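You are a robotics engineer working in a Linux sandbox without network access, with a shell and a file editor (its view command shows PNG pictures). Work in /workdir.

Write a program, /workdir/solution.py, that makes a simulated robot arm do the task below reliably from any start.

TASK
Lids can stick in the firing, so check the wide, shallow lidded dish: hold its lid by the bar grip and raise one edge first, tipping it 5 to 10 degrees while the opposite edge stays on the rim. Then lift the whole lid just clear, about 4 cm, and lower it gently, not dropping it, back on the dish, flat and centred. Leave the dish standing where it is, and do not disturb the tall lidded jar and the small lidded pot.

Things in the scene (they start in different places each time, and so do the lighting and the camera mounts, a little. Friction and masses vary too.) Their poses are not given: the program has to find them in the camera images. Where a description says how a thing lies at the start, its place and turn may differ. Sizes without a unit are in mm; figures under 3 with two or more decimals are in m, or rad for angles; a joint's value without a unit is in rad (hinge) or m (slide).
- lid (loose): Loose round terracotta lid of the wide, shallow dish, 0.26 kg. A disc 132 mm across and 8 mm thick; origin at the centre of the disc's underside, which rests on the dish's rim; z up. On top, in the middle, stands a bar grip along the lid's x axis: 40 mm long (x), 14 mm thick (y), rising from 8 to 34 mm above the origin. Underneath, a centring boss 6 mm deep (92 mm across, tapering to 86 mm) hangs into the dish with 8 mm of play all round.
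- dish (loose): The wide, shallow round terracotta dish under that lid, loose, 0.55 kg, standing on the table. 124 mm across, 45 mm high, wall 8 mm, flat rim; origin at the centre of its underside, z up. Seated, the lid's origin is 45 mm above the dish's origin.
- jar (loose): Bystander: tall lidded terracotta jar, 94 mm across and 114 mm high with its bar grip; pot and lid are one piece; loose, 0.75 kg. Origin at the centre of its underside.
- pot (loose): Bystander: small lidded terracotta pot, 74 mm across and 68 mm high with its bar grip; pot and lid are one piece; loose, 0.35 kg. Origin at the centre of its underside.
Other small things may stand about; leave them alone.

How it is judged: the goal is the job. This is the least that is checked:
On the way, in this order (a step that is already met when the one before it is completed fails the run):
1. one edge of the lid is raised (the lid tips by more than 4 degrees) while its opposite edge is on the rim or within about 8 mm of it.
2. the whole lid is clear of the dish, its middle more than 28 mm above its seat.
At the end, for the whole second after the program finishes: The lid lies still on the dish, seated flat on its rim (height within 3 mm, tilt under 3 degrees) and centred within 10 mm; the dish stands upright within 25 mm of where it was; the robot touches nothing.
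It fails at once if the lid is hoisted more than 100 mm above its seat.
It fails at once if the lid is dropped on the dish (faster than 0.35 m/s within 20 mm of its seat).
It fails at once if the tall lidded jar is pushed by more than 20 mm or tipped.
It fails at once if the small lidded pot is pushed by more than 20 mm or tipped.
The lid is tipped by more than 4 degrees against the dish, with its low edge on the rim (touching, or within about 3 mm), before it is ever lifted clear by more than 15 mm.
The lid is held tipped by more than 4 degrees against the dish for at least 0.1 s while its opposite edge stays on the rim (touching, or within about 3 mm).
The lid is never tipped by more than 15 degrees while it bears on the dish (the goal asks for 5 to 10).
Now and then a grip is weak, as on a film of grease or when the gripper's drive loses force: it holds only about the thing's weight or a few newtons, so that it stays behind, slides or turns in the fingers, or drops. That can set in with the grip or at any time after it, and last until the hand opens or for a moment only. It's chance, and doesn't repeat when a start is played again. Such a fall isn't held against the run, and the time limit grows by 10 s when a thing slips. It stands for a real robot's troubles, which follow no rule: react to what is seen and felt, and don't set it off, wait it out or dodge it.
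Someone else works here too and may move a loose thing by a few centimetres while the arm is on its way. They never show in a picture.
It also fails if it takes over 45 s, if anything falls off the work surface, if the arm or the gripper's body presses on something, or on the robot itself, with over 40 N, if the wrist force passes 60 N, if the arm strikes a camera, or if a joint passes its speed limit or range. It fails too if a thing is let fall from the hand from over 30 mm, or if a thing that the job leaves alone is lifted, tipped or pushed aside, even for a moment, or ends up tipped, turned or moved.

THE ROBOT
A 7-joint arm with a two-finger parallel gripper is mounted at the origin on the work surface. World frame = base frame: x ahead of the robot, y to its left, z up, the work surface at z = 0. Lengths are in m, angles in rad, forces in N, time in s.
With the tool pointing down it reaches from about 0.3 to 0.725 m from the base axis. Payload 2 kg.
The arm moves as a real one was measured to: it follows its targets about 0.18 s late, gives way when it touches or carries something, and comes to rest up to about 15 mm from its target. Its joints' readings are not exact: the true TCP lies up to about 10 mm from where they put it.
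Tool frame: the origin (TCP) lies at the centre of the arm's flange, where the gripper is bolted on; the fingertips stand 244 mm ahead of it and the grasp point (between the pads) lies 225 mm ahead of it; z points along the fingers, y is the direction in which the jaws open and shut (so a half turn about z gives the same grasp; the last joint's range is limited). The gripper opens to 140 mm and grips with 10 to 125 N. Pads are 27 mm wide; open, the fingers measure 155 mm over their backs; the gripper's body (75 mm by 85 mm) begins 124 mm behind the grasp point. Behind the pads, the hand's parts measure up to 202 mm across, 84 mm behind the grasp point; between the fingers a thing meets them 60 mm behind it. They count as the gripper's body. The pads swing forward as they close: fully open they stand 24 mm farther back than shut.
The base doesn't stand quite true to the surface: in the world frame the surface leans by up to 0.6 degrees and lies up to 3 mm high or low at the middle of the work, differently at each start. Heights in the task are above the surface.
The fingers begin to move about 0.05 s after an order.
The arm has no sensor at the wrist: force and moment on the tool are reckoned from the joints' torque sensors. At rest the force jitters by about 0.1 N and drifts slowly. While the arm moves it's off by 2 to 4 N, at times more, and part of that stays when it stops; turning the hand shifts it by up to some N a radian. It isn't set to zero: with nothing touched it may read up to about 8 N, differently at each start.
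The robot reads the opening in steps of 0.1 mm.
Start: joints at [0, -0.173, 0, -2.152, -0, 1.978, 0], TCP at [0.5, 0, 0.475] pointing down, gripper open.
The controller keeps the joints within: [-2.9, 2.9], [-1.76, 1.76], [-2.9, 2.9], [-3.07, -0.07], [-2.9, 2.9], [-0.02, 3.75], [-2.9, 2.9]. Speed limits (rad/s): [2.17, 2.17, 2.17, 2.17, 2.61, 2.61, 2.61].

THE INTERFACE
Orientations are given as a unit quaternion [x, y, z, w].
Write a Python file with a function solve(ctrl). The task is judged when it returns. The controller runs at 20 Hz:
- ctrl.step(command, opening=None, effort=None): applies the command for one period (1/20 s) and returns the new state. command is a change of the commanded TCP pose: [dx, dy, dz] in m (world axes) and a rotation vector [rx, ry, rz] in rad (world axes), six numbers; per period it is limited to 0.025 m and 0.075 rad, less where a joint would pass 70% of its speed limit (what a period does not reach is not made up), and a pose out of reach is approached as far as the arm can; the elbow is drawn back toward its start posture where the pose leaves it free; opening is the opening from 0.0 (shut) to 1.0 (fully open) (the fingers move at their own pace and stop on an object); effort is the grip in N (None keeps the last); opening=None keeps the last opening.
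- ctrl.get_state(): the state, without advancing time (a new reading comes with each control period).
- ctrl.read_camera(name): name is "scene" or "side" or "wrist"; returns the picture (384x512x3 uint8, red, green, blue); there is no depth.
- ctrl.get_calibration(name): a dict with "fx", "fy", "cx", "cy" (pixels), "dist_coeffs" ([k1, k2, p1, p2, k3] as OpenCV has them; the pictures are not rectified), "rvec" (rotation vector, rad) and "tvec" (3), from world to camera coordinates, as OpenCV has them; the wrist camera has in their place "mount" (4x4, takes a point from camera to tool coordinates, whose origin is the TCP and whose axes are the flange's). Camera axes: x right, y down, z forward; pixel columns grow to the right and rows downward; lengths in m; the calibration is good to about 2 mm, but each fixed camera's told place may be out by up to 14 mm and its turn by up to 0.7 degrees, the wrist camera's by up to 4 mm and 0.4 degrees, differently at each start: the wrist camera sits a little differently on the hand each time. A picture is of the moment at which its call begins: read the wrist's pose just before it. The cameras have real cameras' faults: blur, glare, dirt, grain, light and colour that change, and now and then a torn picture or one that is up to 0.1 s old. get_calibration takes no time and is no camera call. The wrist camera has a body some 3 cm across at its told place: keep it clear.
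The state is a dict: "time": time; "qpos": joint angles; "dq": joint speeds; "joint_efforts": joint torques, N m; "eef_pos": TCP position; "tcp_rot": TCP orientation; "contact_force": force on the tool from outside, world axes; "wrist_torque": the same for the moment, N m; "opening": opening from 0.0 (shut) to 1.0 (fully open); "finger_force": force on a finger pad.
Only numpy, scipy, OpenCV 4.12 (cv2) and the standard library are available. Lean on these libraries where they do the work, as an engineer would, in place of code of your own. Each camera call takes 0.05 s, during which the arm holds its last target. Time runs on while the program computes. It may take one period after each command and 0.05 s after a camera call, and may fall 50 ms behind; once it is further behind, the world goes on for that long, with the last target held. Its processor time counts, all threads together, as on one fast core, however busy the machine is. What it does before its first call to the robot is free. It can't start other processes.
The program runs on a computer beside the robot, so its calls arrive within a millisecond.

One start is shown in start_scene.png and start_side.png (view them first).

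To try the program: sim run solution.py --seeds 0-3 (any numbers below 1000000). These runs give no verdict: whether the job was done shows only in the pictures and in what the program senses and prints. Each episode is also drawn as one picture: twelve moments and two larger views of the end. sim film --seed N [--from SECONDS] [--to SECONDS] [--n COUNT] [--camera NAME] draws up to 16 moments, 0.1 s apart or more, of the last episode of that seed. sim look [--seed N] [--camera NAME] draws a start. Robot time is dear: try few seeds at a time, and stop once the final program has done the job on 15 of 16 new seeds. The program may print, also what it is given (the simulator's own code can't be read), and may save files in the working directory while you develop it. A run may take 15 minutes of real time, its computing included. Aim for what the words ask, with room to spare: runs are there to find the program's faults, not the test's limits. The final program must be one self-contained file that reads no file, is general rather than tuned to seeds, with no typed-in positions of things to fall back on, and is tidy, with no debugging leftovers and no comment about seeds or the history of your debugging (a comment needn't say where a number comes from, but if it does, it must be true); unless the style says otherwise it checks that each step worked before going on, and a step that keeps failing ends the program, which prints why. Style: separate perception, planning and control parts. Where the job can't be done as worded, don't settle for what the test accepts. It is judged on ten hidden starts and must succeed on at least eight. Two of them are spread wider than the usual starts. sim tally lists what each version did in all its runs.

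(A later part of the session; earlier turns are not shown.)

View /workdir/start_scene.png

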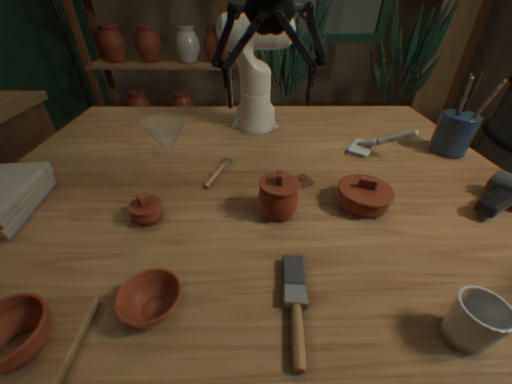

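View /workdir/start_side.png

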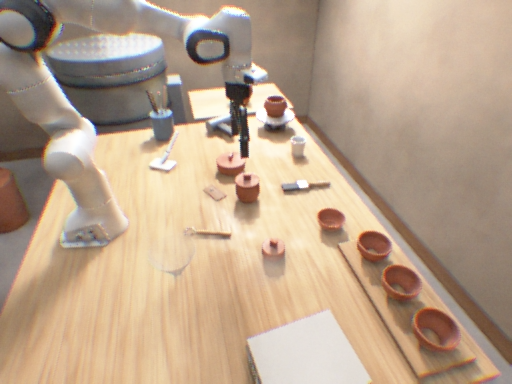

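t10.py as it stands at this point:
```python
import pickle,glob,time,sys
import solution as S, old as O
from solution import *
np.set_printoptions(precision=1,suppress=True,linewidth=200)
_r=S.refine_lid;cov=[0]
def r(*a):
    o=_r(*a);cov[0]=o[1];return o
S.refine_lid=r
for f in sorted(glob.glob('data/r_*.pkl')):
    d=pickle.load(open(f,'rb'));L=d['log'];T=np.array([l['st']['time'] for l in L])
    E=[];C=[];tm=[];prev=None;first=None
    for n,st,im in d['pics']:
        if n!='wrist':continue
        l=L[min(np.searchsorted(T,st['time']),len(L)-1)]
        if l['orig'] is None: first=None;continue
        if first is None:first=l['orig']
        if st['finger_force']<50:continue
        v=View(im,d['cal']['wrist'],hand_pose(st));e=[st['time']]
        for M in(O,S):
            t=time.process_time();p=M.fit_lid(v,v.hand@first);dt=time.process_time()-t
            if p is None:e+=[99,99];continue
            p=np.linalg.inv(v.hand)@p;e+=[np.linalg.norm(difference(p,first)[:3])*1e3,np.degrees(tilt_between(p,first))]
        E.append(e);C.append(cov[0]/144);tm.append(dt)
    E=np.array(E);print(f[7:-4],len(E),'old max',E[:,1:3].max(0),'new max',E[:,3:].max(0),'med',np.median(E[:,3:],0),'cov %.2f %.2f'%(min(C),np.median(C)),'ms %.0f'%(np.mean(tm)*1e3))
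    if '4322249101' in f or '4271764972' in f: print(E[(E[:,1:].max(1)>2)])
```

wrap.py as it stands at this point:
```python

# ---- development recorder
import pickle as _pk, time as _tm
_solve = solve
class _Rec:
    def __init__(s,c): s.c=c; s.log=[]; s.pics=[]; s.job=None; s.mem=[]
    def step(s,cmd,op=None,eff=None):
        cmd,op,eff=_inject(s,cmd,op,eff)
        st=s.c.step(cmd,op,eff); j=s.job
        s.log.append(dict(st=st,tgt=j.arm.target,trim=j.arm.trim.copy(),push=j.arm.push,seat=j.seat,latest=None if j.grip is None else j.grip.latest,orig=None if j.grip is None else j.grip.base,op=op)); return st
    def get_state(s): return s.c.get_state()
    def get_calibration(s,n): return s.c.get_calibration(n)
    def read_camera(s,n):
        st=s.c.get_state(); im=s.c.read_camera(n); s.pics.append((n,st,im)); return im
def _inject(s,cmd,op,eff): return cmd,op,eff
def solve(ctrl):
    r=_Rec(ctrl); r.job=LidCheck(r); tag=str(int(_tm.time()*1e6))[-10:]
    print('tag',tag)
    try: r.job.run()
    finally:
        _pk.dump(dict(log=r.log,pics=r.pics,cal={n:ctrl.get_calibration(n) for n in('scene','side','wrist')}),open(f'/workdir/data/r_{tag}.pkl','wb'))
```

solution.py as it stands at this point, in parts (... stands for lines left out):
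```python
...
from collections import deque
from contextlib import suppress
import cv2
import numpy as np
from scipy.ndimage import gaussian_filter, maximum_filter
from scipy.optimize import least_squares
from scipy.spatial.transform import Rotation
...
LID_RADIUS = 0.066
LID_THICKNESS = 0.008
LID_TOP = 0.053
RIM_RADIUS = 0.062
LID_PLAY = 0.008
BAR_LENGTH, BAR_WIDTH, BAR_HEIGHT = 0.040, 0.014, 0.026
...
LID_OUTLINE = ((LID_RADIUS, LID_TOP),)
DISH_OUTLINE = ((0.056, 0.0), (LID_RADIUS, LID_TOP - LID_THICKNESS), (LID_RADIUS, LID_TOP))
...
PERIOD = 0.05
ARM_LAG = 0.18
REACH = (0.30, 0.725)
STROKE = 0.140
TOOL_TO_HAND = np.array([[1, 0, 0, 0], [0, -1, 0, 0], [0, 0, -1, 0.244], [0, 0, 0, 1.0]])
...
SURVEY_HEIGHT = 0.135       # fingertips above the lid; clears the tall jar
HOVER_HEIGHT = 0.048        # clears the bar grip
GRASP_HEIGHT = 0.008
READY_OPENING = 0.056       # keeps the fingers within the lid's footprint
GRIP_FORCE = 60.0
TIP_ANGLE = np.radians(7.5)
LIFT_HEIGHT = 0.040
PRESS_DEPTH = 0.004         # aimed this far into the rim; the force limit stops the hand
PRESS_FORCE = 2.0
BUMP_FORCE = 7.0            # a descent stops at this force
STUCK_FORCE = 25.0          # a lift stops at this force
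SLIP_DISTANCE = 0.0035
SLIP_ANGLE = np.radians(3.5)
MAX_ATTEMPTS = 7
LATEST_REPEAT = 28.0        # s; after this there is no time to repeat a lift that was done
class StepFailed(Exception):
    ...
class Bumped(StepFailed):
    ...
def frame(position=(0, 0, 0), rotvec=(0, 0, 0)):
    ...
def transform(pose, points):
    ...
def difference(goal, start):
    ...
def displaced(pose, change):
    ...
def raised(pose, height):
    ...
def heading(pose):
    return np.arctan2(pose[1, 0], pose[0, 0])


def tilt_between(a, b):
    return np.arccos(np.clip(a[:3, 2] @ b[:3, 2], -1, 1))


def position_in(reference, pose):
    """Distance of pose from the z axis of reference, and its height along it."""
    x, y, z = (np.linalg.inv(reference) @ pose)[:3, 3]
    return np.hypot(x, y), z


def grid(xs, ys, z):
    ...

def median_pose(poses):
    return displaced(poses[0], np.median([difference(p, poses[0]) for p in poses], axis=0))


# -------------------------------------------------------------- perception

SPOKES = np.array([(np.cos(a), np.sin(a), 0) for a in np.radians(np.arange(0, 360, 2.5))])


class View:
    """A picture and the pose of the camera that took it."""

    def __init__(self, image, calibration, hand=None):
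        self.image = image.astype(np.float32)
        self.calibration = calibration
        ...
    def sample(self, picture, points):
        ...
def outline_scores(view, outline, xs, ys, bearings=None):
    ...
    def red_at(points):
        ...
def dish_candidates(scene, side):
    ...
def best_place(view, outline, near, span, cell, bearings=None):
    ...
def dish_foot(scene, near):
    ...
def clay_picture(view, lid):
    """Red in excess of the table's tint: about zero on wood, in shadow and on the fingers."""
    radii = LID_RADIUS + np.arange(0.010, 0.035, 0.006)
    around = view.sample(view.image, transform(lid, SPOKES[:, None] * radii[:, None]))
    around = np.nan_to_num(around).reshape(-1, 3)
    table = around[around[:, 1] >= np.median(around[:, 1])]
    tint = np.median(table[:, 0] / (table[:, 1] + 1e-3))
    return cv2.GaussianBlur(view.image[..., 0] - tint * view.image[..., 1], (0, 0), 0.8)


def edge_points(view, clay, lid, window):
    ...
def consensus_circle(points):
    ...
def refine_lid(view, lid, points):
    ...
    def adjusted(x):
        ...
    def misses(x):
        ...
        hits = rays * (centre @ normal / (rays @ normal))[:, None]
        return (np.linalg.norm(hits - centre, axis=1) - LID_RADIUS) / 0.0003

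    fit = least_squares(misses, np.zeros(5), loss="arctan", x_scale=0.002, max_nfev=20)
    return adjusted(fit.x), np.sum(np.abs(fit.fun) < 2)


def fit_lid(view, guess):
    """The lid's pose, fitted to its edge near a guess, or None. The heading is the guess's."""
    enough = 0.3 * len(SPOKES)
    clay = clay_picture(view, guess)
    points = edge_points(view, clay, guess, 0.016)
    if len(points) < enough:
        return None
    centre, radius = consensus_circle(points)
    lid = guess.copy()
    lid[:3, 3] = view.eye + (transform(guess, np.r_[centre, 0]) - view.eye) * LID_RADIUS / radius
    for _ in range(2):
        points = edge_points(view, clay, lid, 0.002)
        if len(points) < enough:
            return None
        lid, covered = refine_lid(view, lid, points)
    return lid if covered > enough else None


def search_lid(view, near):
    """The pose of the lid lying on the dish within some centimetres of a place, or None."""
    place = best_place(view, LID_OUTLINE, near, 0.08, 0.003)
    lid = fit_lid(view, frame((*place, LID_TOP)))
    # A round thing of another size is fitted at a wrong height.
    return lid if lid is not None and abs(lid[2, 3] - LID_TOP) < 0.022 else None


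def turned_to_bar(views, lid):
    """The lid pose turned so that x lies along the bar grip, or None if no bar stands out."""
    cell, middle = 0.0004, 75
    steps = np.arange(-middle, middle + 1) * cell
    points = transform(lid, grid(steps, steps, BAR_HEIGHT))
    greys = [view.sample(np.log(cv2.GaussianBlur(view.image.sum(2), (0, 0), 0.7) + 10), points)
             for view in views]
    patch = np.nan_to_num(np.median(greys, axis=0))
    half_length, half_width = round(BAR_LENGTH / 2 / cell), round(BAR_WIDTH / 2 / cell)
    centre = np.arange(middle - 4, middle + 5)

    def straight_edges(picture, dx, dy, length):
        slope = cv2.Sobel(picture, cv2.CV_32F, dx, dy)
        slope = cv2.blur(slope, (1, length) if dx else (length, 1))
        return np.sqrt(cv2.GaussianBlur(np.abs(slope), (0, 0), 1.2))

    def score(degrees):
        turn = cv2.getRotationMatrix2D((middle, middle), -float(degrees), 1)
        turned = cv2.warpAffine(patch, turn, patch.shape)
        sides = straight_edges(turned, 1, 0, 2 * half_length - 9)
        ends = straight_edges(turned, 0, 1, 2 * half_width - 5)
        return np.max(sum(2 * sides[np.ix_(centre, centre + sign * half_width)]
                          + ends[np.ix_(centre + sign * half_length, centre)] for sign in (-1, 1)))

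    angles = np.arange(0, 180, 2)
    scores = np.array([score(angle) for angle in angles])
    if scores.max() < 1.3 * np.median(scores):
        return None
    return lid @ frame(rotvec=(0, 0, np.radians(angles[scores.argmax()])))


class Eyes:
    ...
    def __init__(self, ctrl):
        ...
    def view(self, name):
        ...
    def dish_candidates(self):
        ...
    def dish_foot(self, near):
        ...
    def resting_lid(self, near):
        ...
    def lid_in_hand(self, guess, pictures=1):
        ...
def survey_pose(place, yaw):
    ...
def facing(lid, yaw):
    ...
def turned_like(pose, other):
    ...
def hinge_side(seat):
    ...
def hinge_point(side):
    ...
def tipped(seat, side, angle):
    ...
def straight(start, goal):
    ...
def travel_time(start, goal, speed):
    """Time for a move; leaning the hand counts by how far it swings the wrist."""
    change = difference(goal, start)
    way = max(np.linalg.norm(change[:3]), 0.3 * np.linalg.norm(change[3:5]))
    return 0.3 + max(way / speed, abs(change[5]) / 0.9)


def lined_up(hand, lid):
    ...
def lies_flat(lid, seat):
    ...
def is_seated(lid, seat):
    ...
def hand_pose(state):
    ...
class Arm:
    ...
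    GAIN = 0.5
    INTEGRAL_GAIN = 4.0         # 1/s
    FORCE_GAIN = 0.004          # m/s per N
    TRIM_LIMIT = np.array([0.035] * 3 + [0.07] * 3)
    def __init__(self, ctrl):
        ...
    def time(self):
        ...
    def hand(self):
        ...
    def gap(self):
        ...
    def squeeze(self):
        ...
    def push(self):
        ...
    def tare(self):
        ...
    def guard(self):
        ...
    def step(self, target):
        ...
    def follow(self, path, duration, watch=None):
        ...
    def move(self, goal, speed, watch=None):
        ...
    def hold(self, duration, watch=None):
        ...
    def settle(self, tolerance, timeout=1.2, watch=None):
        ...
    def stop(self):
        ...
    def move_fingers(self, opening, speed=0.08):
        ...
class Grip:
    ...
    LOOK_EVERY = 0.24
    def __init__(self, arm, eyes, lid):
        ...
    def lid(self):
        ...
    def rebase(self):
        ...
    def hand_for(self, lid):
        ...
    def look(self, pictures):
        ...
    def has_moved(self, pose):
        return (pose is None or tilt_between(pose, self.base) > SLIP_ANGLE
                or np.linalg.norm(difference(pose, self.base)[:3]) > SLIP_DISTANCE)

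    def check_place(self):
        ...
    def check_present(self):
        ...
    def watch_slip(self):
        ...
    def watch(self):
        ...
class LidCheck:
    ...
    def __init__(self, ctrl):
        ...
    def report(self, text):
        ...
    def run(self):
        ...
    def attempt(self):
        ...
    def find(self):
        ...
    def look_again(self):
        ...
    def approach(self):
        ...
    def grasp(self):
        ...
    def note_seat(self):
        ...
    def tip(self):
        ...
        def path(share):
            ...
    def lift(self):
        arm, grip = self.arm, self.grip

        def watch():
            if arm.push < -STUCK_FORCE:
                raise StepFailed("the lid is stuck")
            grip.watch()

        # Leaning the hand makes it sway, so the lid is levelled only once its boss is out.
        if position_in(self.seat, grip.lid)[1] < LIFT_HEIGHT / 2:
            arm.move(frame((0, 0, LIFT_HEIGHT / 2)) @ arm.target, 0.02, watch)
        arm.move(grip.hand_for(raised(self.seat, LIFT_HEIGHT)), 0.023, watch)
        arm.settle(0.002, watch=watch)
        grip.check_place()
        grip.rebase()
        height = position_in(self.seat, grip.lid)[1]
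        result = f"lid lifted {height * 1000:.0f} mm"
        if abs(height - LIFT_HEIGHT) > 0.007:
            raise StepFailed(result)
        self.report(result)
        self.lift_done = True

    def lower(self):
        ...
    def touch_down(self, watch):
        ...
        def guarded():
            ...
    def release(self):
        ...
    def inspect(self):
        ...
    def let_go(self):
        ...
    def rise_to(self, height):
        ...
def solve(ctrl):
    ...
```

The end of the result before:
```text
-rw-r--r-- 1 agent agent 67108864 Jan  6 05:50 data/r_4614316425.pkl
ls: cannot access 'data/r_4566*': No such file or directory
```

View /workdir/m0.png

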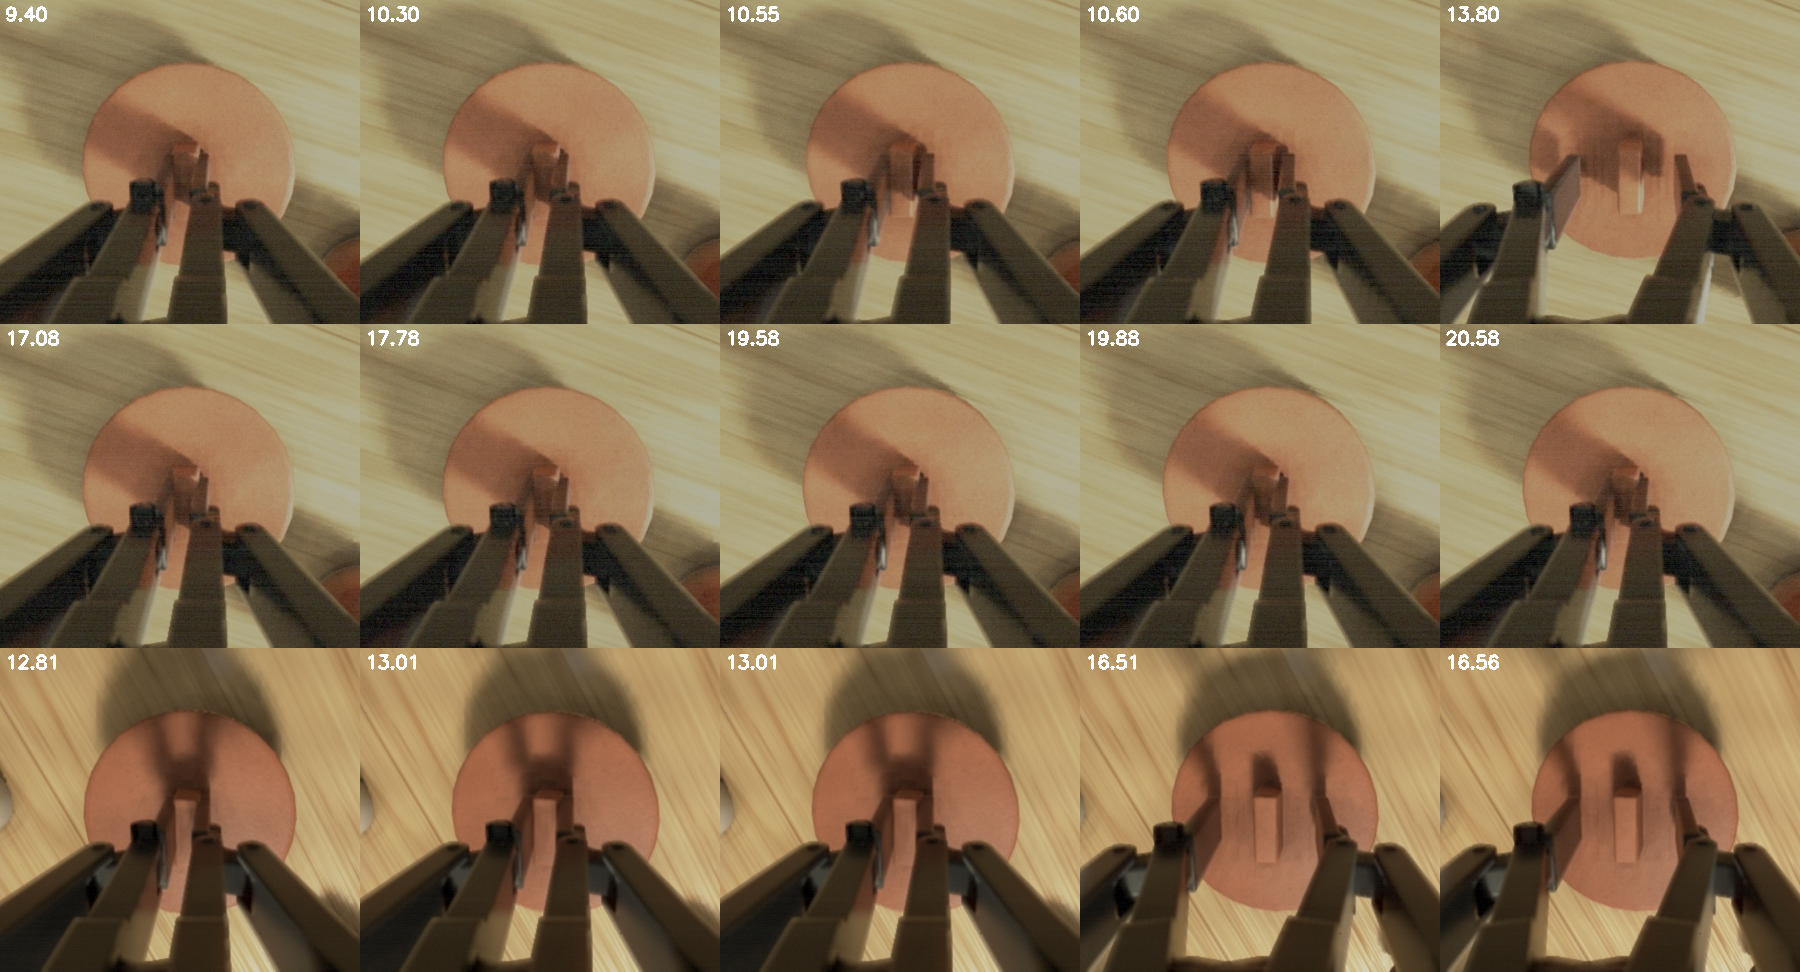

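```bash
cd /workdir; rm data/r_4614316425.pkl; cat > t11.py <<'E'
import pickle,glob,time,sys
import solution as S
from solution import *
from multiprocessing import Pool
np.set_printoptions(precision=2,suppress=True,linewidth=200)
cv2.setNumThreads(1)
def mk(beta):
    def clay_picture(view, lid):
        radii = LID_RADIUS + np.arange(0.010, 0.035, 0.006)
        around = view.sample(view.image, transform(lid, SPOKES[:, None] * radii[:, None]))
        around = np.nan_to_num(around).reshape(-1, 3)
        table = around[around[:, 1] >= np.median(around[:, 1])]
        mix=np.array([1,0,beta],'f4')
        tint = np.median(table@mix / (table[:, 1] + 1e-3))
        return cv2.GaussianBlur(view.image@mix - tint * view.image[..., 1], (0, 0), 0.8)
    return clay_picture
_ls=S.least_squares
CFG=[(0,'arctan',1),(0.5,'arctan',1),(1,'arctan',1),(0,'cauchy',1.3),(0.5,'cauchy',1.3),(1,'cauchy',1.3)]
def job(f):
    d=pickle.load(open(f,'rb'));L=d['log'];T=np.array([l['st']['time'] for l in L]);out=[]
    V=[];seat=[l['seat'] for l in L if l['seat'] is not None][0]
    for n,st,im in d['pics']:
        if n!='wrist':continue
        l=L[min(np.searchsorted(T,st['time']),len(L)-1)]
        V.append((View(im,d['cal']['wrist'],hand_pose(st)),l['orig'],st))
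    i0=[i for i,v in enumerate(V) if v[1] is not None][0];first=V[i0][1]
    held=[]
    for v in V[i0:]:
        if v[1] is None or v[2]['finger_force']<50 or abs(v[1]-first).max()>0.03:break
        held.append(v[0])
    rest=[v[0] for v in V[max(0,i0-12):i0-3]]
    for beta,loss,fs in CFG:
        S.clay_picture=mk(beta);S.least_squares=lambda *a,**k:_ls(*a,**{**k,'loss':loss,'f_scale':fs})
        def spread(P):
            P=[p for p in P if p is not None]
            if len(P)<2:return [0,0]
            m=median_pose(P);return [max(abs(difference(p,m)[2]) for p in P)*1e3,np.degrees(max(tilt_between(p,m) for p in P))]
        H=[S.fit_lid(v,v.hand@first) for v in held];H=[None if p is None else np.linalg.inv(v.hand)@p for p,v in zip(H,held)]
        out.append(spread(H)+spread([S.fit_lid(v,seat) for v in rest]))
    return f,np.array(out)
if __name__=='__main__':
    R=Pool(4).map(job,sorted(glob.glob('data/r_*.pkl')))
    for f,o in R:print(f[7:-4].ljust(11),o[:,1],o[:,3])
    A=np.array([o for f,o in R]);print(np.median(A,0));print(A.mean(0));print(A.max(0))
E
OMP_NUM_THREADS=1 python3 t11.py
cat > t12.py <<'E'
from t11 import *
d=pickle.load(open('data/r_4530300202.pkl','rb'));seat=d['log'][-1]['seat'];row=[]
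n,st,im=[p for p in d['pics'] if p[0]=='wrist' and p[1]['time']>10.52][0]
v=View(im,d['cal']['wrist'],hand_pose(st))
for beta in(0,.5,1):
    S.clay_picture=mk(beta);p=S.fit_lid(v,seat);print(beta,(np.linalg.inv(seat)@p)[:3,3]*1e3,np.degrees(tilt_between(p,seat)))
    r=LID_RADIUS+np.arange(-.008,.008,.0001);a=np.radians(np.arange(0,360,.3));sp=np.stack([np.cos(a),np.sin(a),0*a],-1)
    P=transform(p,sp[None]*r[:,None,None])
    if not row:row.append(np.nan_to_num(v.sample(v.image,P))[...,::-1])
    row.append(np.repeat(np.nan_to_num(v.sample(S.clay_picture(v,p),P))[...,None]*2.5+60,3,2))
cv2.imwrite('m0.png',np.clip(np.vstack(row),0,255).astype('u1'))
E
python3 t12.py
```

View /workdir/m0.png

```text
13941189    [0.7  0.76 0.64 0.6  0.75 0.68] [1.38 1.1  0.92 1.28 1.1  1.02]
13941190    [0.51 0.42 0.43 0.4  0.4  0.38] [0.99 0.85 0.96 1.08 0.85 0.81]
3999506717  [0.54 0.52 0.57 0.68 0.75 0.54] [0.35 0.43 0.41 0.43 0.29 0.41]
3999580281  [1.09 0.61 0.65 1.14 0.6  0.65] [0.24 0.36 0.67 0.29 0.39 0.64]
3999643709  [0.61 0.86 0.79 0.4  0.78 0.76] [1.41 0.69 0.68 1.65 0.77 0.64]
4087908062  [0.61 0.76 1.45 1.18 1.12 1.48] [0.65 0.92 1.06 0.81 1.09 1.28]
4087975613  [0.46 0.7  1.13 1.26 1.12 1.19] [0.83 1.32 1.2  0.68 1.38 1.33]
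4087997513  [0.56 0.45 0.59 0.73 0.51 0.46] [0.23 0.42 0.74 0.29 0.35 0.74]
4088057124  [1.95 0.55 0.73 0.54 0.5  0.63] [0.72 0.64 0.56 0.79 0.7  0.53]
4118572606  [0.51 0.53 0.63 0.67 0.73 0.71] [0.56 0.79 1.06 1.06 1.23 1.02]
4118730365  [0.72 0.69 0.64 0.68 0.69 0.55] [0.86 1.11 1.03 1.01 1.22 1.19]
4118903136  [0.83 0.6  0.55 0.72 0.58 0.53] [0.72 0.7  0.9  0.82 0.7  0.99]
4119476915  [0.54 0.48 0.6  0.59 0.5  0.55] [0.62 0.56 0.52 0.8  0.49 0.46]
4185985412  [0.67 0.66 0.84 0.68 0.69 0.73] [0.91 1.   1.16 1.79 0.97 1.14]
4221336105  [0.29 0.18 0.3  0.28 0.25 0.23] [1.18 0.63 1.12 1.18 0.76 0.94]
4271764972  [0. 0. 0. 0. 0. 0.] [0.89 0.94 0.79 0.92 0.84 0.75]
4322249101  [0.3  0.24 0.2  0.11 0.16 0.17] [0.35 0.28 0.54 0.43 0.28 0.56]
4362282836  [1.57 0.82 0.64 1.51 0.81 0.62] [0.23 0.38 1.41 0.48 0.39 1.64]
4530300202  [0.51 0.64 1.98 0.28 0.69 1.07] [1.37 1.22 1.22 1.4  1.19 0.98]
4657179182  [0.37 0.42 0.5  0.37 0.39 0.55] [0.57 0.35 0.41 0.49 0.21 0.32]
[[0.2  0.55 0.41 0.72]
 [0.19 0.57 0.36 0.7 ]
 [0.18 0.63 0.62 0.91]
 [0.19 0.64 0.39 0.81]
 [0.19 0.64 0.48 0.77]
 [0.17 0.59 0.64 0.87]]
[[0.31 0.67 0.5  0.75]
 [0.21 0.54 0.47 0.73]
 [0.28 0.69 0.67 0.87]
 [0.23 0.64 0.66 0.88]
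 [0.2  0.6  0.52 0.76]
 [0.25 0.62 0.67 0.87]]
[[1.27 1.95 1.21 1.41]
 [0.61 0.86 1.04 1.32]
 [1.61 1.98 1.42 1.41]
 [0.8  1.51 2.03 1.79]
 [0.54 1.12 1.29 1.38]
 [0.94 1.48 1.39 1.64]]
0 [ 0.28  0.99 -0.17] 0.4308760962735486
0.5 [ 0.29  0.87 -0.44] 0.4050003238707234
1 [ 0.39  0.88 -0.28] 0.31341806506627096
```

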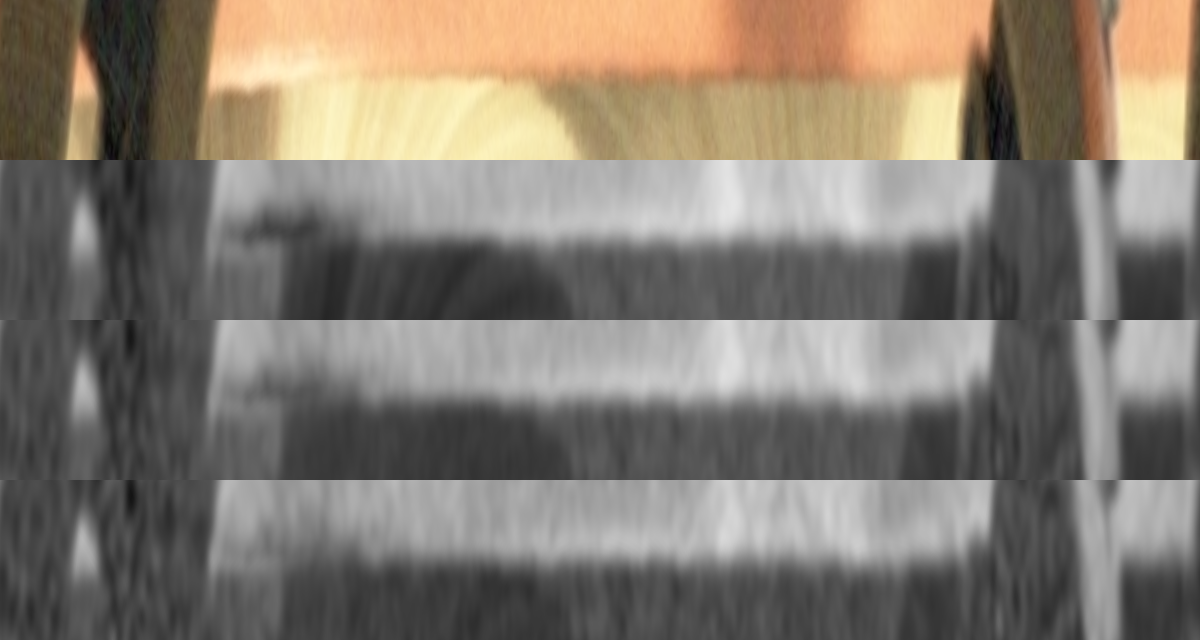

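```bash
cd /workdir; python3 - <<'E'
s=open('solution.py').read()
def rep(a,b):
    global s
    assert s.count(a)==1,a
    s=s.replace(a,b)
rep('''    """Red in excess of the table's tint: about zero on wood, in shadow and on the fingers."""
''','''    """Red in excess of the table's tint: about zero on wood, in shadow and on the fingers.

    Some blue is mixed in so that white highlights on the lid's edge count as lid.
    """
    mix = np.array([1, 0, 0.5], np.float32)
''')
rep("np.median(table[:, 0] / (table","np.median(table @ mix / (table")
rep("cv2.GaussianBlur(view.image[..., 0] - tint","cv2.GaussianBlur(view.image @ mix - tint")
open('solution.py','w').write(s)
E
cat > t13.py <<'E'
import pickle,glob,time,sys
import solution as S
from solution import *
np.set_printoptions(precision=1,suppress=True,linewidth=200)
_r=S.refine_lid;cov=[0]
def r(*a):
    o=_r(*a);cov[0]=o[1];return o
S.refine_lid=r
def bar(views,lid,w):
    cell, middle = 0.0004, 85
    steps = np.arange(-middle, middle + 1) * cell
    points = transform(lid, grid(steps, steps, BAR_HEIGHT))
    patch = np.nan_to_num(np.median([view.sample(np.log(cv2.GaussianBlur(view.image.sum(2), (0, 0), 0.7) + 10), points) for view in views], axis=0))
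    hl, hw = round(BAR_LENGTH / 2 / cell), round(BAR_WIDTH / 2 / cell)
    c = np.arange(middle - w, middle + w+1)
    def se(picture, dx, dy, length):
        slope = cv2.blur(cv2.Sobel(picture, cv2.CV_32F, dx, dy), (1, length) if dx else (length, 1))
        return np.sqrt(cv2.GaussianBlur(np.abs(slope), (0, 0), 1.2))
    A=[]
    for deg in range(0,180,2):
        t = cv2.warpAffine(patch, cv2.getRotationMatrix2D((middle, middle), -float(deg), 1), patch.shape)
        s=se(t,1,0,2*hl-9);e=se(t,0,1,2*hw-5)
        A.append(sum(2*s[np.ix_(c,c+k*hw)]+e[np.ix_(c+k*hl,c)] for k in(-1,1)))
    A=np.array(A);k,i,j=np.unravel_index(A.argmax(),A.shape);m=A.max((1,2))
    return (round(np.degrees(heading(lid))+2*k)%180,m[k]/np.roll(m,-k)[10:-10].max(),m[k]/np.median(m),(i-w)*.4,(j-w)*.4)
def frames(f):
    d=pickle.load(open(f,'rb'));L=d['log'];seat=[l['seat'] for l in L if l['seat'] is not None][0];last=-9
    for n,st,im in d['pics']:
        if n=='wrist' and st['opening']>0.35 and st['time']>last+.5:
            last=st['time'];yield last,View(im,d['cal']['wrist'],hand_pose(st)),seat
if __name__=='__main__':
  for f,t0 in(('data/r_4271764972.pkl',42),('data/r_4322249101.pkl',17)):
    for t,v,seat in frames(f):
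        if t<t0:continue
        place=best_place(v,LID_OUTLINE,seat[:2,3],.08,.003);print('t %.1f'%t)
        for rv in((0,0,0),(.09,0,0),(-.09,0,0),(0,.09,0),(0,-.09,0)):
            p=fit_lid(v,frame((*place,LID_TOP),rv))
            if p is None:print('   None');continue
            print('  ',cov[0],(p[:3,3]-seat[:3,3])*1e3,np.degrees(p[:2,2]-seat[:2,2]),np.array(bar([v],p,4))[:3],np.array(bar([v],p,12)))
  print()
  for f in sorted(glob.glob('data/r_*.pkl')):
    o=[]
    for t,v,seat in list(frames(f))[:3]:
        p=search_lid(v,seat[:2,3]);o.append(' | '+'  '.join('%3d %.2f %.2f %4.1f %4.1f'%bar([v],p,w) for w in(4,12)))
    print(''.join(o))
E
python3 t13.py
```

```text
t 43.5
   62 [  1.   -6.  -29.3] [-0.2  4.3] [132.    1.5   1.8] [136.    1.1   1.6  -4.8   2.4]
   94 [19.1  2.1  3.3] [-7.3 -0.9] [138.    1.8   2.4] [138.    1.7   2.2  -0.8  -0.8]
   62 [  0.8  -6.1 -29.7] [-0.9  4.6] [134.    1.5   1.8] [136.    1.1   1.6  -4.8   2. ]
   62 [  0.9  -6.1 -31.4] [0.9 6.3] [128.    1.4   1.6] [136.    1.1   1.6  -4.8   3.6]
   94 [19.   2.1  3.7] [-7.2 -1.3] [138.    1.9   2.4] [138.    1.7   2.2  -0.8  -1.2]
t 45.9
   110 [19.  -1.6  4.4] [-6.4 -1.4] [138.    2.    2.5] [138.    1.8   2.3   0.   -1.2]
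   70 [14.1 -1.1 20.8] [-1.9 -7.5] [160.    1.1   1.5] [136.    1.5   2.4   4.8  -4.8]
   112 [19.2 -1.7  3.8] [-6.6 -1.1] [139.    2.    2.4] [139.    1.8   2.3   0.   -0.8]
   107 [19.1 -1.7  4.5] [-6.1 -1.4] [138.    2.    2.4] [138.    1.8   2.3   0.4  -0.8]
   107 [19.  -1.6  4.4] [-6.4 -1.4] [138.    2.    2.5] [138.    1.8   2.3   0.   -1.2]
t 47.6
   61 [  2.6  -4.3 -35.3] [10.2  5. ] [109.    1.    1.6] [139.    1.1   1.5  -4.8   4.4]
   61 [19.1  3.7 -1. ] [-1.1 -9.3] [140.    1.6   2. ] [140.    1.5   2.1   3.2  -1.2]
   63 [  3.   -4.1 -33.4] [8.2 5.3] [129.    1.    1.6] [139.    1.1   1.5  -4.8   4.4]
   54 [  3.7  -2.  -16.5] [ 0.1 -3. ] [138.    1.2   1.8] [138.    1.2   1.6  -4.8   1.2]
   101 [19.2  3.3  3.4] [-6.5 -1.3] [140.    1.9   2.2] [140.    1.8   2.1  -0.8  -0.4]
t 20.3
   60 [  6.4   0.1 -28.2] [-1.9 -0.5] [128.    1.    1.2] [46.   1.   1.2 -4.8 -1.6]
   59 [  6.4   0.2 -29.1] [-2.  -1.1] [128.    1.    1.2] [46.   1.   1.2 -4.8 -1.6]
   58 [  6.4   0.2 -29.7] [-1.9 -1.8] [126.    1.    1.2] [46.   1.   1.2 -4.8 -1.2]
   61 [  6.4  -0.1 -24.9] [-1.4  1.8] [128.    1.    1.2] [44.   1.   1.1 -4.8 -1.6]
   58 [  6.4   0.2 -29. ] [-2.1 -1.1] [128.    1.    1.2] [46.   1.   1.2 -4.8 -1.6]
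t 21.6
   100 [ 23.  -19.9   7.8] [-4.4  6.5] [44.   1.6  2.1] [44.   1.5  1.8 -0.4  0.8]
   105 [ 23.  -20.    7.3] [-5.2  6.7] [44.   1.5  2.1] [44.   1.5  1.8  0.   0.4]
   101 [ 23.  -19.9   7.7] [-4.7  6.9] [44.   1.6  2.1] [44.   1.6  1.8 -0.4  0.4]
   53 [ 22.7 -19.6  11.8] [-4.   2.4] [40.   1.2  1.8] [42.   1.4  1.8 -2.4  2.8]
   102 [ 23.  -19.9   7.7] [-4.6  6.7] [44.   1.5  2.1] [44.   1.5  1.8 -0.4  0.8]
t 23.4
   93 [ 23.1 -18.4   6.8] [-5.   6.1] [46.   1.5  1.8] [46.   1.4  1.6 -1.6  0.8]
   93 [ 23.1 -18.4   7. ] [-4.8  6.1] [46.   1.5  1.8] [46.   1.4  1.6 -2.   0.8]
   94 [ 23.1 -18.4   6.8] [-5.1  6.1] [46.   1.5  1.8] [46.   1.4  1.6 -1.6  0.8]
   91 [ 23.1 -18.4   6.8] [-5.  6.] [47.   1.5  1.8] [47.   1.4  1.6 -1.6  0.8]
   86 [ 23.1 -18.4   7.3] [-4.6  5.6] [46.   1.5  1.8] [46.   1.4  1.6 -2.   1.2]
t 31.5
   64 [  4.7   1.1 -27.6] [-0.1  0.1] [118.    1.1   1.3] [118.    1.    1.2  -4.    2.4]
   64 [  4.7   1.2 -28.2] [-0.2 -0.3] [118.    1.1   1.3] [118.    1.    1.2  -3.6   2. ]
   67 [  5.1   0.5 -20.3] [-0.7  4. ] [42.   1.1  1.3] [116.    1.    1.2  -4.8   4.4]
   64 [  4.7   1.3 -28.8] [ 0.1 -0.5] [118.    1.1   1.3] [118.    1.    1.2  -3.6   2. ]
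   64 [  4.6   1.3 -29.1] [-0.  -0.8] [118.    1.1   1.3] [118.    1.    1.2  -3.6   2. ]
t 33.9
   112 [ 23.3 -14.4   6.3] [-6.6  4.9] [48.   1.8  2.4] [48.   1.7  2.1 -0.4 -0.8]
   111 [ 23.4 -14.3   6.3] [-6.5  4.9] [48.   1.8  2.4] [48.   1.7  2.1 -0.4 -0.8]
   112 [ 23.3 -14.4   6.4] [-6.6  5. ] [49.   1.8  2.4] [49.   1.7  2.1 -0.4 -0.8]
   111 [ 23.3 -14.4   6.2] [-6.7  4.8] [48.   1.8  2.4] [48.   1.7  2.1 -0.4 -0.8]
   112 [ 23.4 -14.4   6.1] [-6.6  4.7] [48.   1.8  2.4] [48.   1.7  2.1 -0.4 -0.4]
t 35.7
   70 [  4.8  -4.  -27. ] [-0.7  3.1] [52.   1.1  1.2] [48.   1.   1.1 -1.6 -2.8]
   71 [  4.7  -3.6 -29. ] [-1.9  2.7] [72.   1.   1.1] [48.   1.   1.2 -0.8 -3.6]
   70 [  4.8  -3.8 -28.1] [-1.4  2.8] [54.   1.1  1.2] [48.   1.   1.1 -1.2 -3.2]
   70 [  4.8  -3.9 -26.2] [-1.1  3.6] [52.   1.1  1.2] [48.   1.   1.1 -1.6 -3.2]
   109 [ 23.8 -14.7   5.6] [-5.7  3.2] [48.   1.9  2.6] [48.   1.8  2.2  0.   0.8]
t 36.2
   108 [ 23.4 -14.3   6.7] [-5.7  4.4] [48.   1.8  2.5] [48.   1.8  2.1 -0.4  0. ]
   84 [ 26.4 -18.7  -3. ] [ -8.8 -11.8] [27.   1.3  1.6] [39.   1.1  1.3 -3.2 -4.8]
   108 [ 23.4 -14.3   6.8] [-5.6  4.5] [48.   1.8  2.5] [48.   1.7  2.2 -0.4  0. ]
   84 [ 27.2 -18.2  -3.3] [ -6.7 -10.2] [25.   1.2  1.4] [39.   1.1  1.4 -4.8 -4.8]
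   109 [ 23.4 -14.4   6.7] [-5.8  4.4] [48.   1.8  2.5] [48.   1.8  2.1 -0.4  0. ]

 | 148 1.78 2.52 -1.2 -1.2  148 1.75 2.01 -1.2 -1.2 | 152 1.64 2.03 -0.4 -1.2  152 1.38 1.60 -0.4 -1.2 | 150 1.59 2.04 -0.8 -0.4  150 1.44 1.66 -0.8 -0.4
 |  76 1.78 2.70  0.8 -0.4   76 1.77 2.31  0.8 -0.4 |  76 1.73 2.56  0.8  1.2   76 1.56 2.13  0.8  1.2 |  76 1.71 2.50  0.8  1.2   76 1.64 2.03  0.8  1.2
 | 166 1.98 2.52 -0.4 -0.4  166 1.77 2.28 -0.4 -0.4 | 166 1.74 2.23  1.2 -1.2  166 1.63 1.90  1.2 -1.2 | 166 1.54 2.05  0.0 -1.2  166 1.27 1.74  4.0 -0.8
 | 138 1.63 2.04  1.2 -0.4  138 1.63 1.97  1.2 -0.4 | 136 1.93 2.52  0.4 -0.4  136 1.93 2.20  0.4 -0.4 | 136 1.87 2.53  0.0 -0.4  136 1.67 2.24  0.0 -0.4
 | 110 1.58 2.28  1.2  0.4  110 1.58 2.04  1.2  0.4 | 106 1.46 2.06  1.6 -0.8  106 1.45 1.93  1.6 -0.8 | 110 1.46 1.83  1.6 -1.2  110 1.24 1.58  1.6 -1.2
 | 174 1.76 2.55 -0.4 -1.2  174 1.71 2.32 -0.4 -1.2 | 176 1.50 2.17 -0.4 -1.2  176 1.47 1.89 -0.4 -1.2 | 174 1.53 2.26 -0.4 -1.2  174 1.50 1.90 -0.4 -1.2
 |  86 1.94 3.12  0.8  0.0   86 1.94 2.58  0.8  0.0 |  88 1.94 2.84  0.0  0.0   88 1.85 2.43  0.0  0.0 |  88 1.84 2.41  0.0  0.0   88 1.70 2.15  0.0  0.0
 |  28 1.56 2.26  0.0  1.2   28 1.55 2.04  0.0  1.2 |  28 1.71 2.13  0.4  0.8   28 1.56 1.99 -4.4  0.8 |  30 1.65 2.03  0.4  1.2   30 1.44 1.74  0.4  1.2
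 |  36 1.70 2.58  0.8  0.4   36 1.59 2.02  0.8  0.4 |  36 1.72 1.94  1.2  1.2   36 1.60 1.78  1.2  1.2 |  36 1.50 1.74  0.0  1.2   36 1.31 1.58 -4.0  1.2
 | 114 1.62 2.22  0.8 -1.2  114 1.46 1.91  0.8 -1.2 | 116 1.97 2.32  0.0 -0.8  116 1.83 2.16  0.0 -0.8 | 114 1.59 2.20  0.0 -0.4  114 1.55 1.87  0.0 -0.4
 |  94 2.05 3.20  1.2 -0.8   94 1.91 2.61  1.2 -0.8 |  98 1.80 2.69  0.8  0.0   98 1.73 2.23  0.8  0.0 |  96 1.93 2.74  0.4  0.0   96 1.82 2.42  0.4  0.0
 | 142 1.63 2.21  0.8 -0.4  142 1.54 1.98  0.8 -0.4 | 142 1.61 2.25  0.0 -0.8  142 1.57 1.91  0.0 -0.8 | 138 1.55 2.29  0.0  0.0  138 1.49 1.95  0.0  0.0
 | 142 1.89 2.48  1.6 -0.8  142 1.80 2.22  1.6 -0.8 | 144 1.87 2.52  0.8 -0.8  144 1.87 2.25  0.8 -0.8 | 142 1.91 2.45  0.4 -0.8  142 1.84 2.23  0.4 -0.8
 |   4 1.90 2.62  1.2  1.6    4 1.85 2.25  1.2  1.6 |   4 1.62 2.41  1.2  1.2    4 1.62 2.13  1.2  1.2 |   6 1.76 2.18  1.2  1.2    6 1.75 1.95  1.2  1.2
 |  70 1.59 2.55  0.4  0.4   70 1.59 2.28  0.4  0.4 |  66 1.91 3.01  0.4  0.0   66 1.91 2.56  0.4  0.0 |  66 1.56 2.23  0.4  0.4   66 1.56 1.99  0.4  0.4
 | 140 1.60 2.07  0.0 -0.8  140 1.55 1.83  0.0 -0.8 | 142 1.59 1.99 -0.4 -0.8  142 1.59 1.95 -0.4 -0.8 | 140 1.57 2.06 -0.4  0.0  140 1.57 2.02 -0.4  0.0
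 |  44 1.58 2.56  0.8  0.4   44 1.58 2.03  0.8  0.4 |  44 1.80 2.44  0.8  1.2   44 1.64 2.09  0.8  1.2 |  44 1.70 2.01 -0.8  1.2   44 1.46 1.75 -0.8  1.2
 |  82 1.61 2.46  0.4  0.0   82 1.54 2.19  0.4  0.0 |  82 1.76 2.49  0.8  0.8   82 1.69 2.30  0.8  0.8 |  82 1.77 2.27  0.8  0.8   82 1.74 2.09  0.8  0.8
 |  14 2.06 2.95  0.8  1.2   14 1.97 2.56  0.8  1.2 |  14 1.86 2.40  1.2  0.8   14 1.73 2.08  1.2  0.8 |  18 1.53 1.97  1.6  0.0   18 1.37 1.63  2.4  0.0
 |  60 1.81 2.88  0.4  0.4   60 1.72 2.26  0.4  0.4 |  62 1.76 2.57  0.8  1.6   62 1.57 2.06  0.8  1.6 |  62 1.92 2.84  1.2  1.2   62 1.70 2.23  1.2  1.2
```

```bash
cd /workdir; python3 - <<'E'
s=open('solution.py').read()
def rep(a,b):
    global s
    assert s.count(a)==1,a
    s=s.replace(a,b)
a=s.index("def fit_lid(");b=s.index("def turned_to_bar(")
s=s[:a]+'''def fit_from(view, clay, start):
    """One fit of the lid's edge: the pose, and how many edge points bear it out."""
    points = edge_points(view, clay, start, 0.016)
    if len(points) < MIN_EDGE_POINTS:
        return start, 0
    centre, radius = consensus_circle(points)
    lid = start.copy()
    lid[:3, 3] = view.eye + (transform(start, np.r_[centre, 0]) - view.eye) * LID_RADIUS / radius
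    for _ in range(2):
        points = edge_points(view, clay, lid, 0.002)
        if len(points) < MIN_EDGE_POINTS:
            return start, 0
        lid, covered = refine_lid(view, lid, points)
    # A round thing of another size is fitted at a wrong height.
    return lid, covered if abs(position_in(start, lid)[1]) < 0.022 else 0


def fit_lid(view, guess):
    """The lid's pose, fitted to its edge near a guess, or None. The heading is the guess's.

    If the fit does not confirm the guess, other tilts are tried as well.
    """
    clay = clay_picture(view, guess)
    lid, covered = fit_from(view, clay, guess)
    if covered < 1.5 * MIN_EDGE_POINTS or not close_to(lid, guess, 0.002, np.radians(2)):
        tilts = 0.09 * np.array([(1, 0, 0), (-1, 0, 0), (0, 1, 0), (0, -1, 0)])
        others = [fit_from(view, clay, guess @ frame(rotvec=tilt)) for tilt in tilts]
        lid, covered = max([(lid, covered), *others], key=lambda fit: fit[1])
    return lid if covered >= MIN_EDGE_POINTS else None


def search_lid(view, near):
    """The pose of the lid lying on the dish within some centimetres of a place, or None."""
    place = best_place(view, LID_OUTLINE, near, 0.08, 0.003)
    return fit_lid(view, frame((*place, LID_TOP)))


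'''+s[b:]
rep("np.arange(0, 360, 2.5))])\n","np.arange(0, 360, 2.5))])\nMIN_EDGE_POINTS = 0.3 * len(SPOKES)\n")
rep("def position_in(","""def close_to(a, b, distance, tilt):
    return np.linalg.norm(a[:3, 3] - b[:3, 3]) < distance and tilt_between(a, b) < tilt


def position_in(""")
rep("""        return (pose is None or tilt_between(pose, self.base) > SLIP_ANGLE
                or np.linalg.norm(difference(pose, self.base)[:3]) > SLIP_DISTANCE)
""","""        return pose is None or not close_to(pose, self.base, SLIP_DISTANCE, SLIP_ANGLE)
""")
rep("cell, middle = 0.0004, 75","cell, middle = 0.0004, 80")
rep("np.arange(middle - 4, middle + 5)","np.arange(middle - 6, middle + 7)")
rep("""leaning the hand counts by how far it swings the wrist.""","""leaning the hand makes it sway, and so is done slowly.""")
rep("0.3 * np.linalg.norm(change[3:5])","0.45 * np.linalg.norm(change[3:5])")
rep("LIFT_HEIGHT)), 0.023, watch","LIFT_HEIGHT)), 0.033, watch")
open('solution.py','w').write(s)
w=open('wrap.py').read()
w=w.replace("pics=r.pics,","pics=r.pics[-100:],")
open('wrap.py','w').write(w)
E
for x in C:32 C:37; do cat solution.py wrap.py inj${x%:*}.py > dev${x%:*}.py; sim run dev${x%:*}.py --seeds ${x#*:}; done
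```

```text
seed 32: ran (38.36 s, 1.16 s of it while the program computed)
  peaks (forces smoothed over 0.04 s; joint_speed as a share of its limit): {'wrist_N': 6.23, 'joint_speed': 0.38}
  printed:
    tag 4800193161
      2.1 s  lid found at [ 0.606 -0.097  0.058]
     11.1 s  lid tipped 7.0 degrees, low edge -0.9 mm from the rim
     14.9 s  lid lifted 40 mm
     17.9 s  failed: the lid slipped in the fingers
     30.8 s  lid lifted 40 mm
     35.3 s  lid back 2.0 mm off its seat, +0.0 mm high, tilted 0.0 degrees
     35.3 s  done
seed 32 drawn, picture: /workdir/pics/film_36_32.png
1 run
seed 37: ran (39.32 s, 1.07 s of it while the program computed)
  peaks (forces smoothed over 0.04 s; joint_speed as a share of its limit): {'wrist_N': 5.58, 'joint_speed': 0.47}
  printed:
    tag 4837110198
      2.2 s  lid found at [ 0.634 -0.063  0.052]
     12.1 s  lid tipped 7.5 degrees, low edge +0.5 mm from the rim
     15.9 s  lid lifted 40 mm
     18.9 s  failed: the lid slipped in the fingers
     31.6 s  lid lifted 41 mm
     36.2 s  lid back 1.0 mm off its seat, -0.0 mm high, tilted 0.1 degrees
     36.2 s  done
seed 37 drawn, picture: /workdir/pics/film_37_37.png
1 run
```

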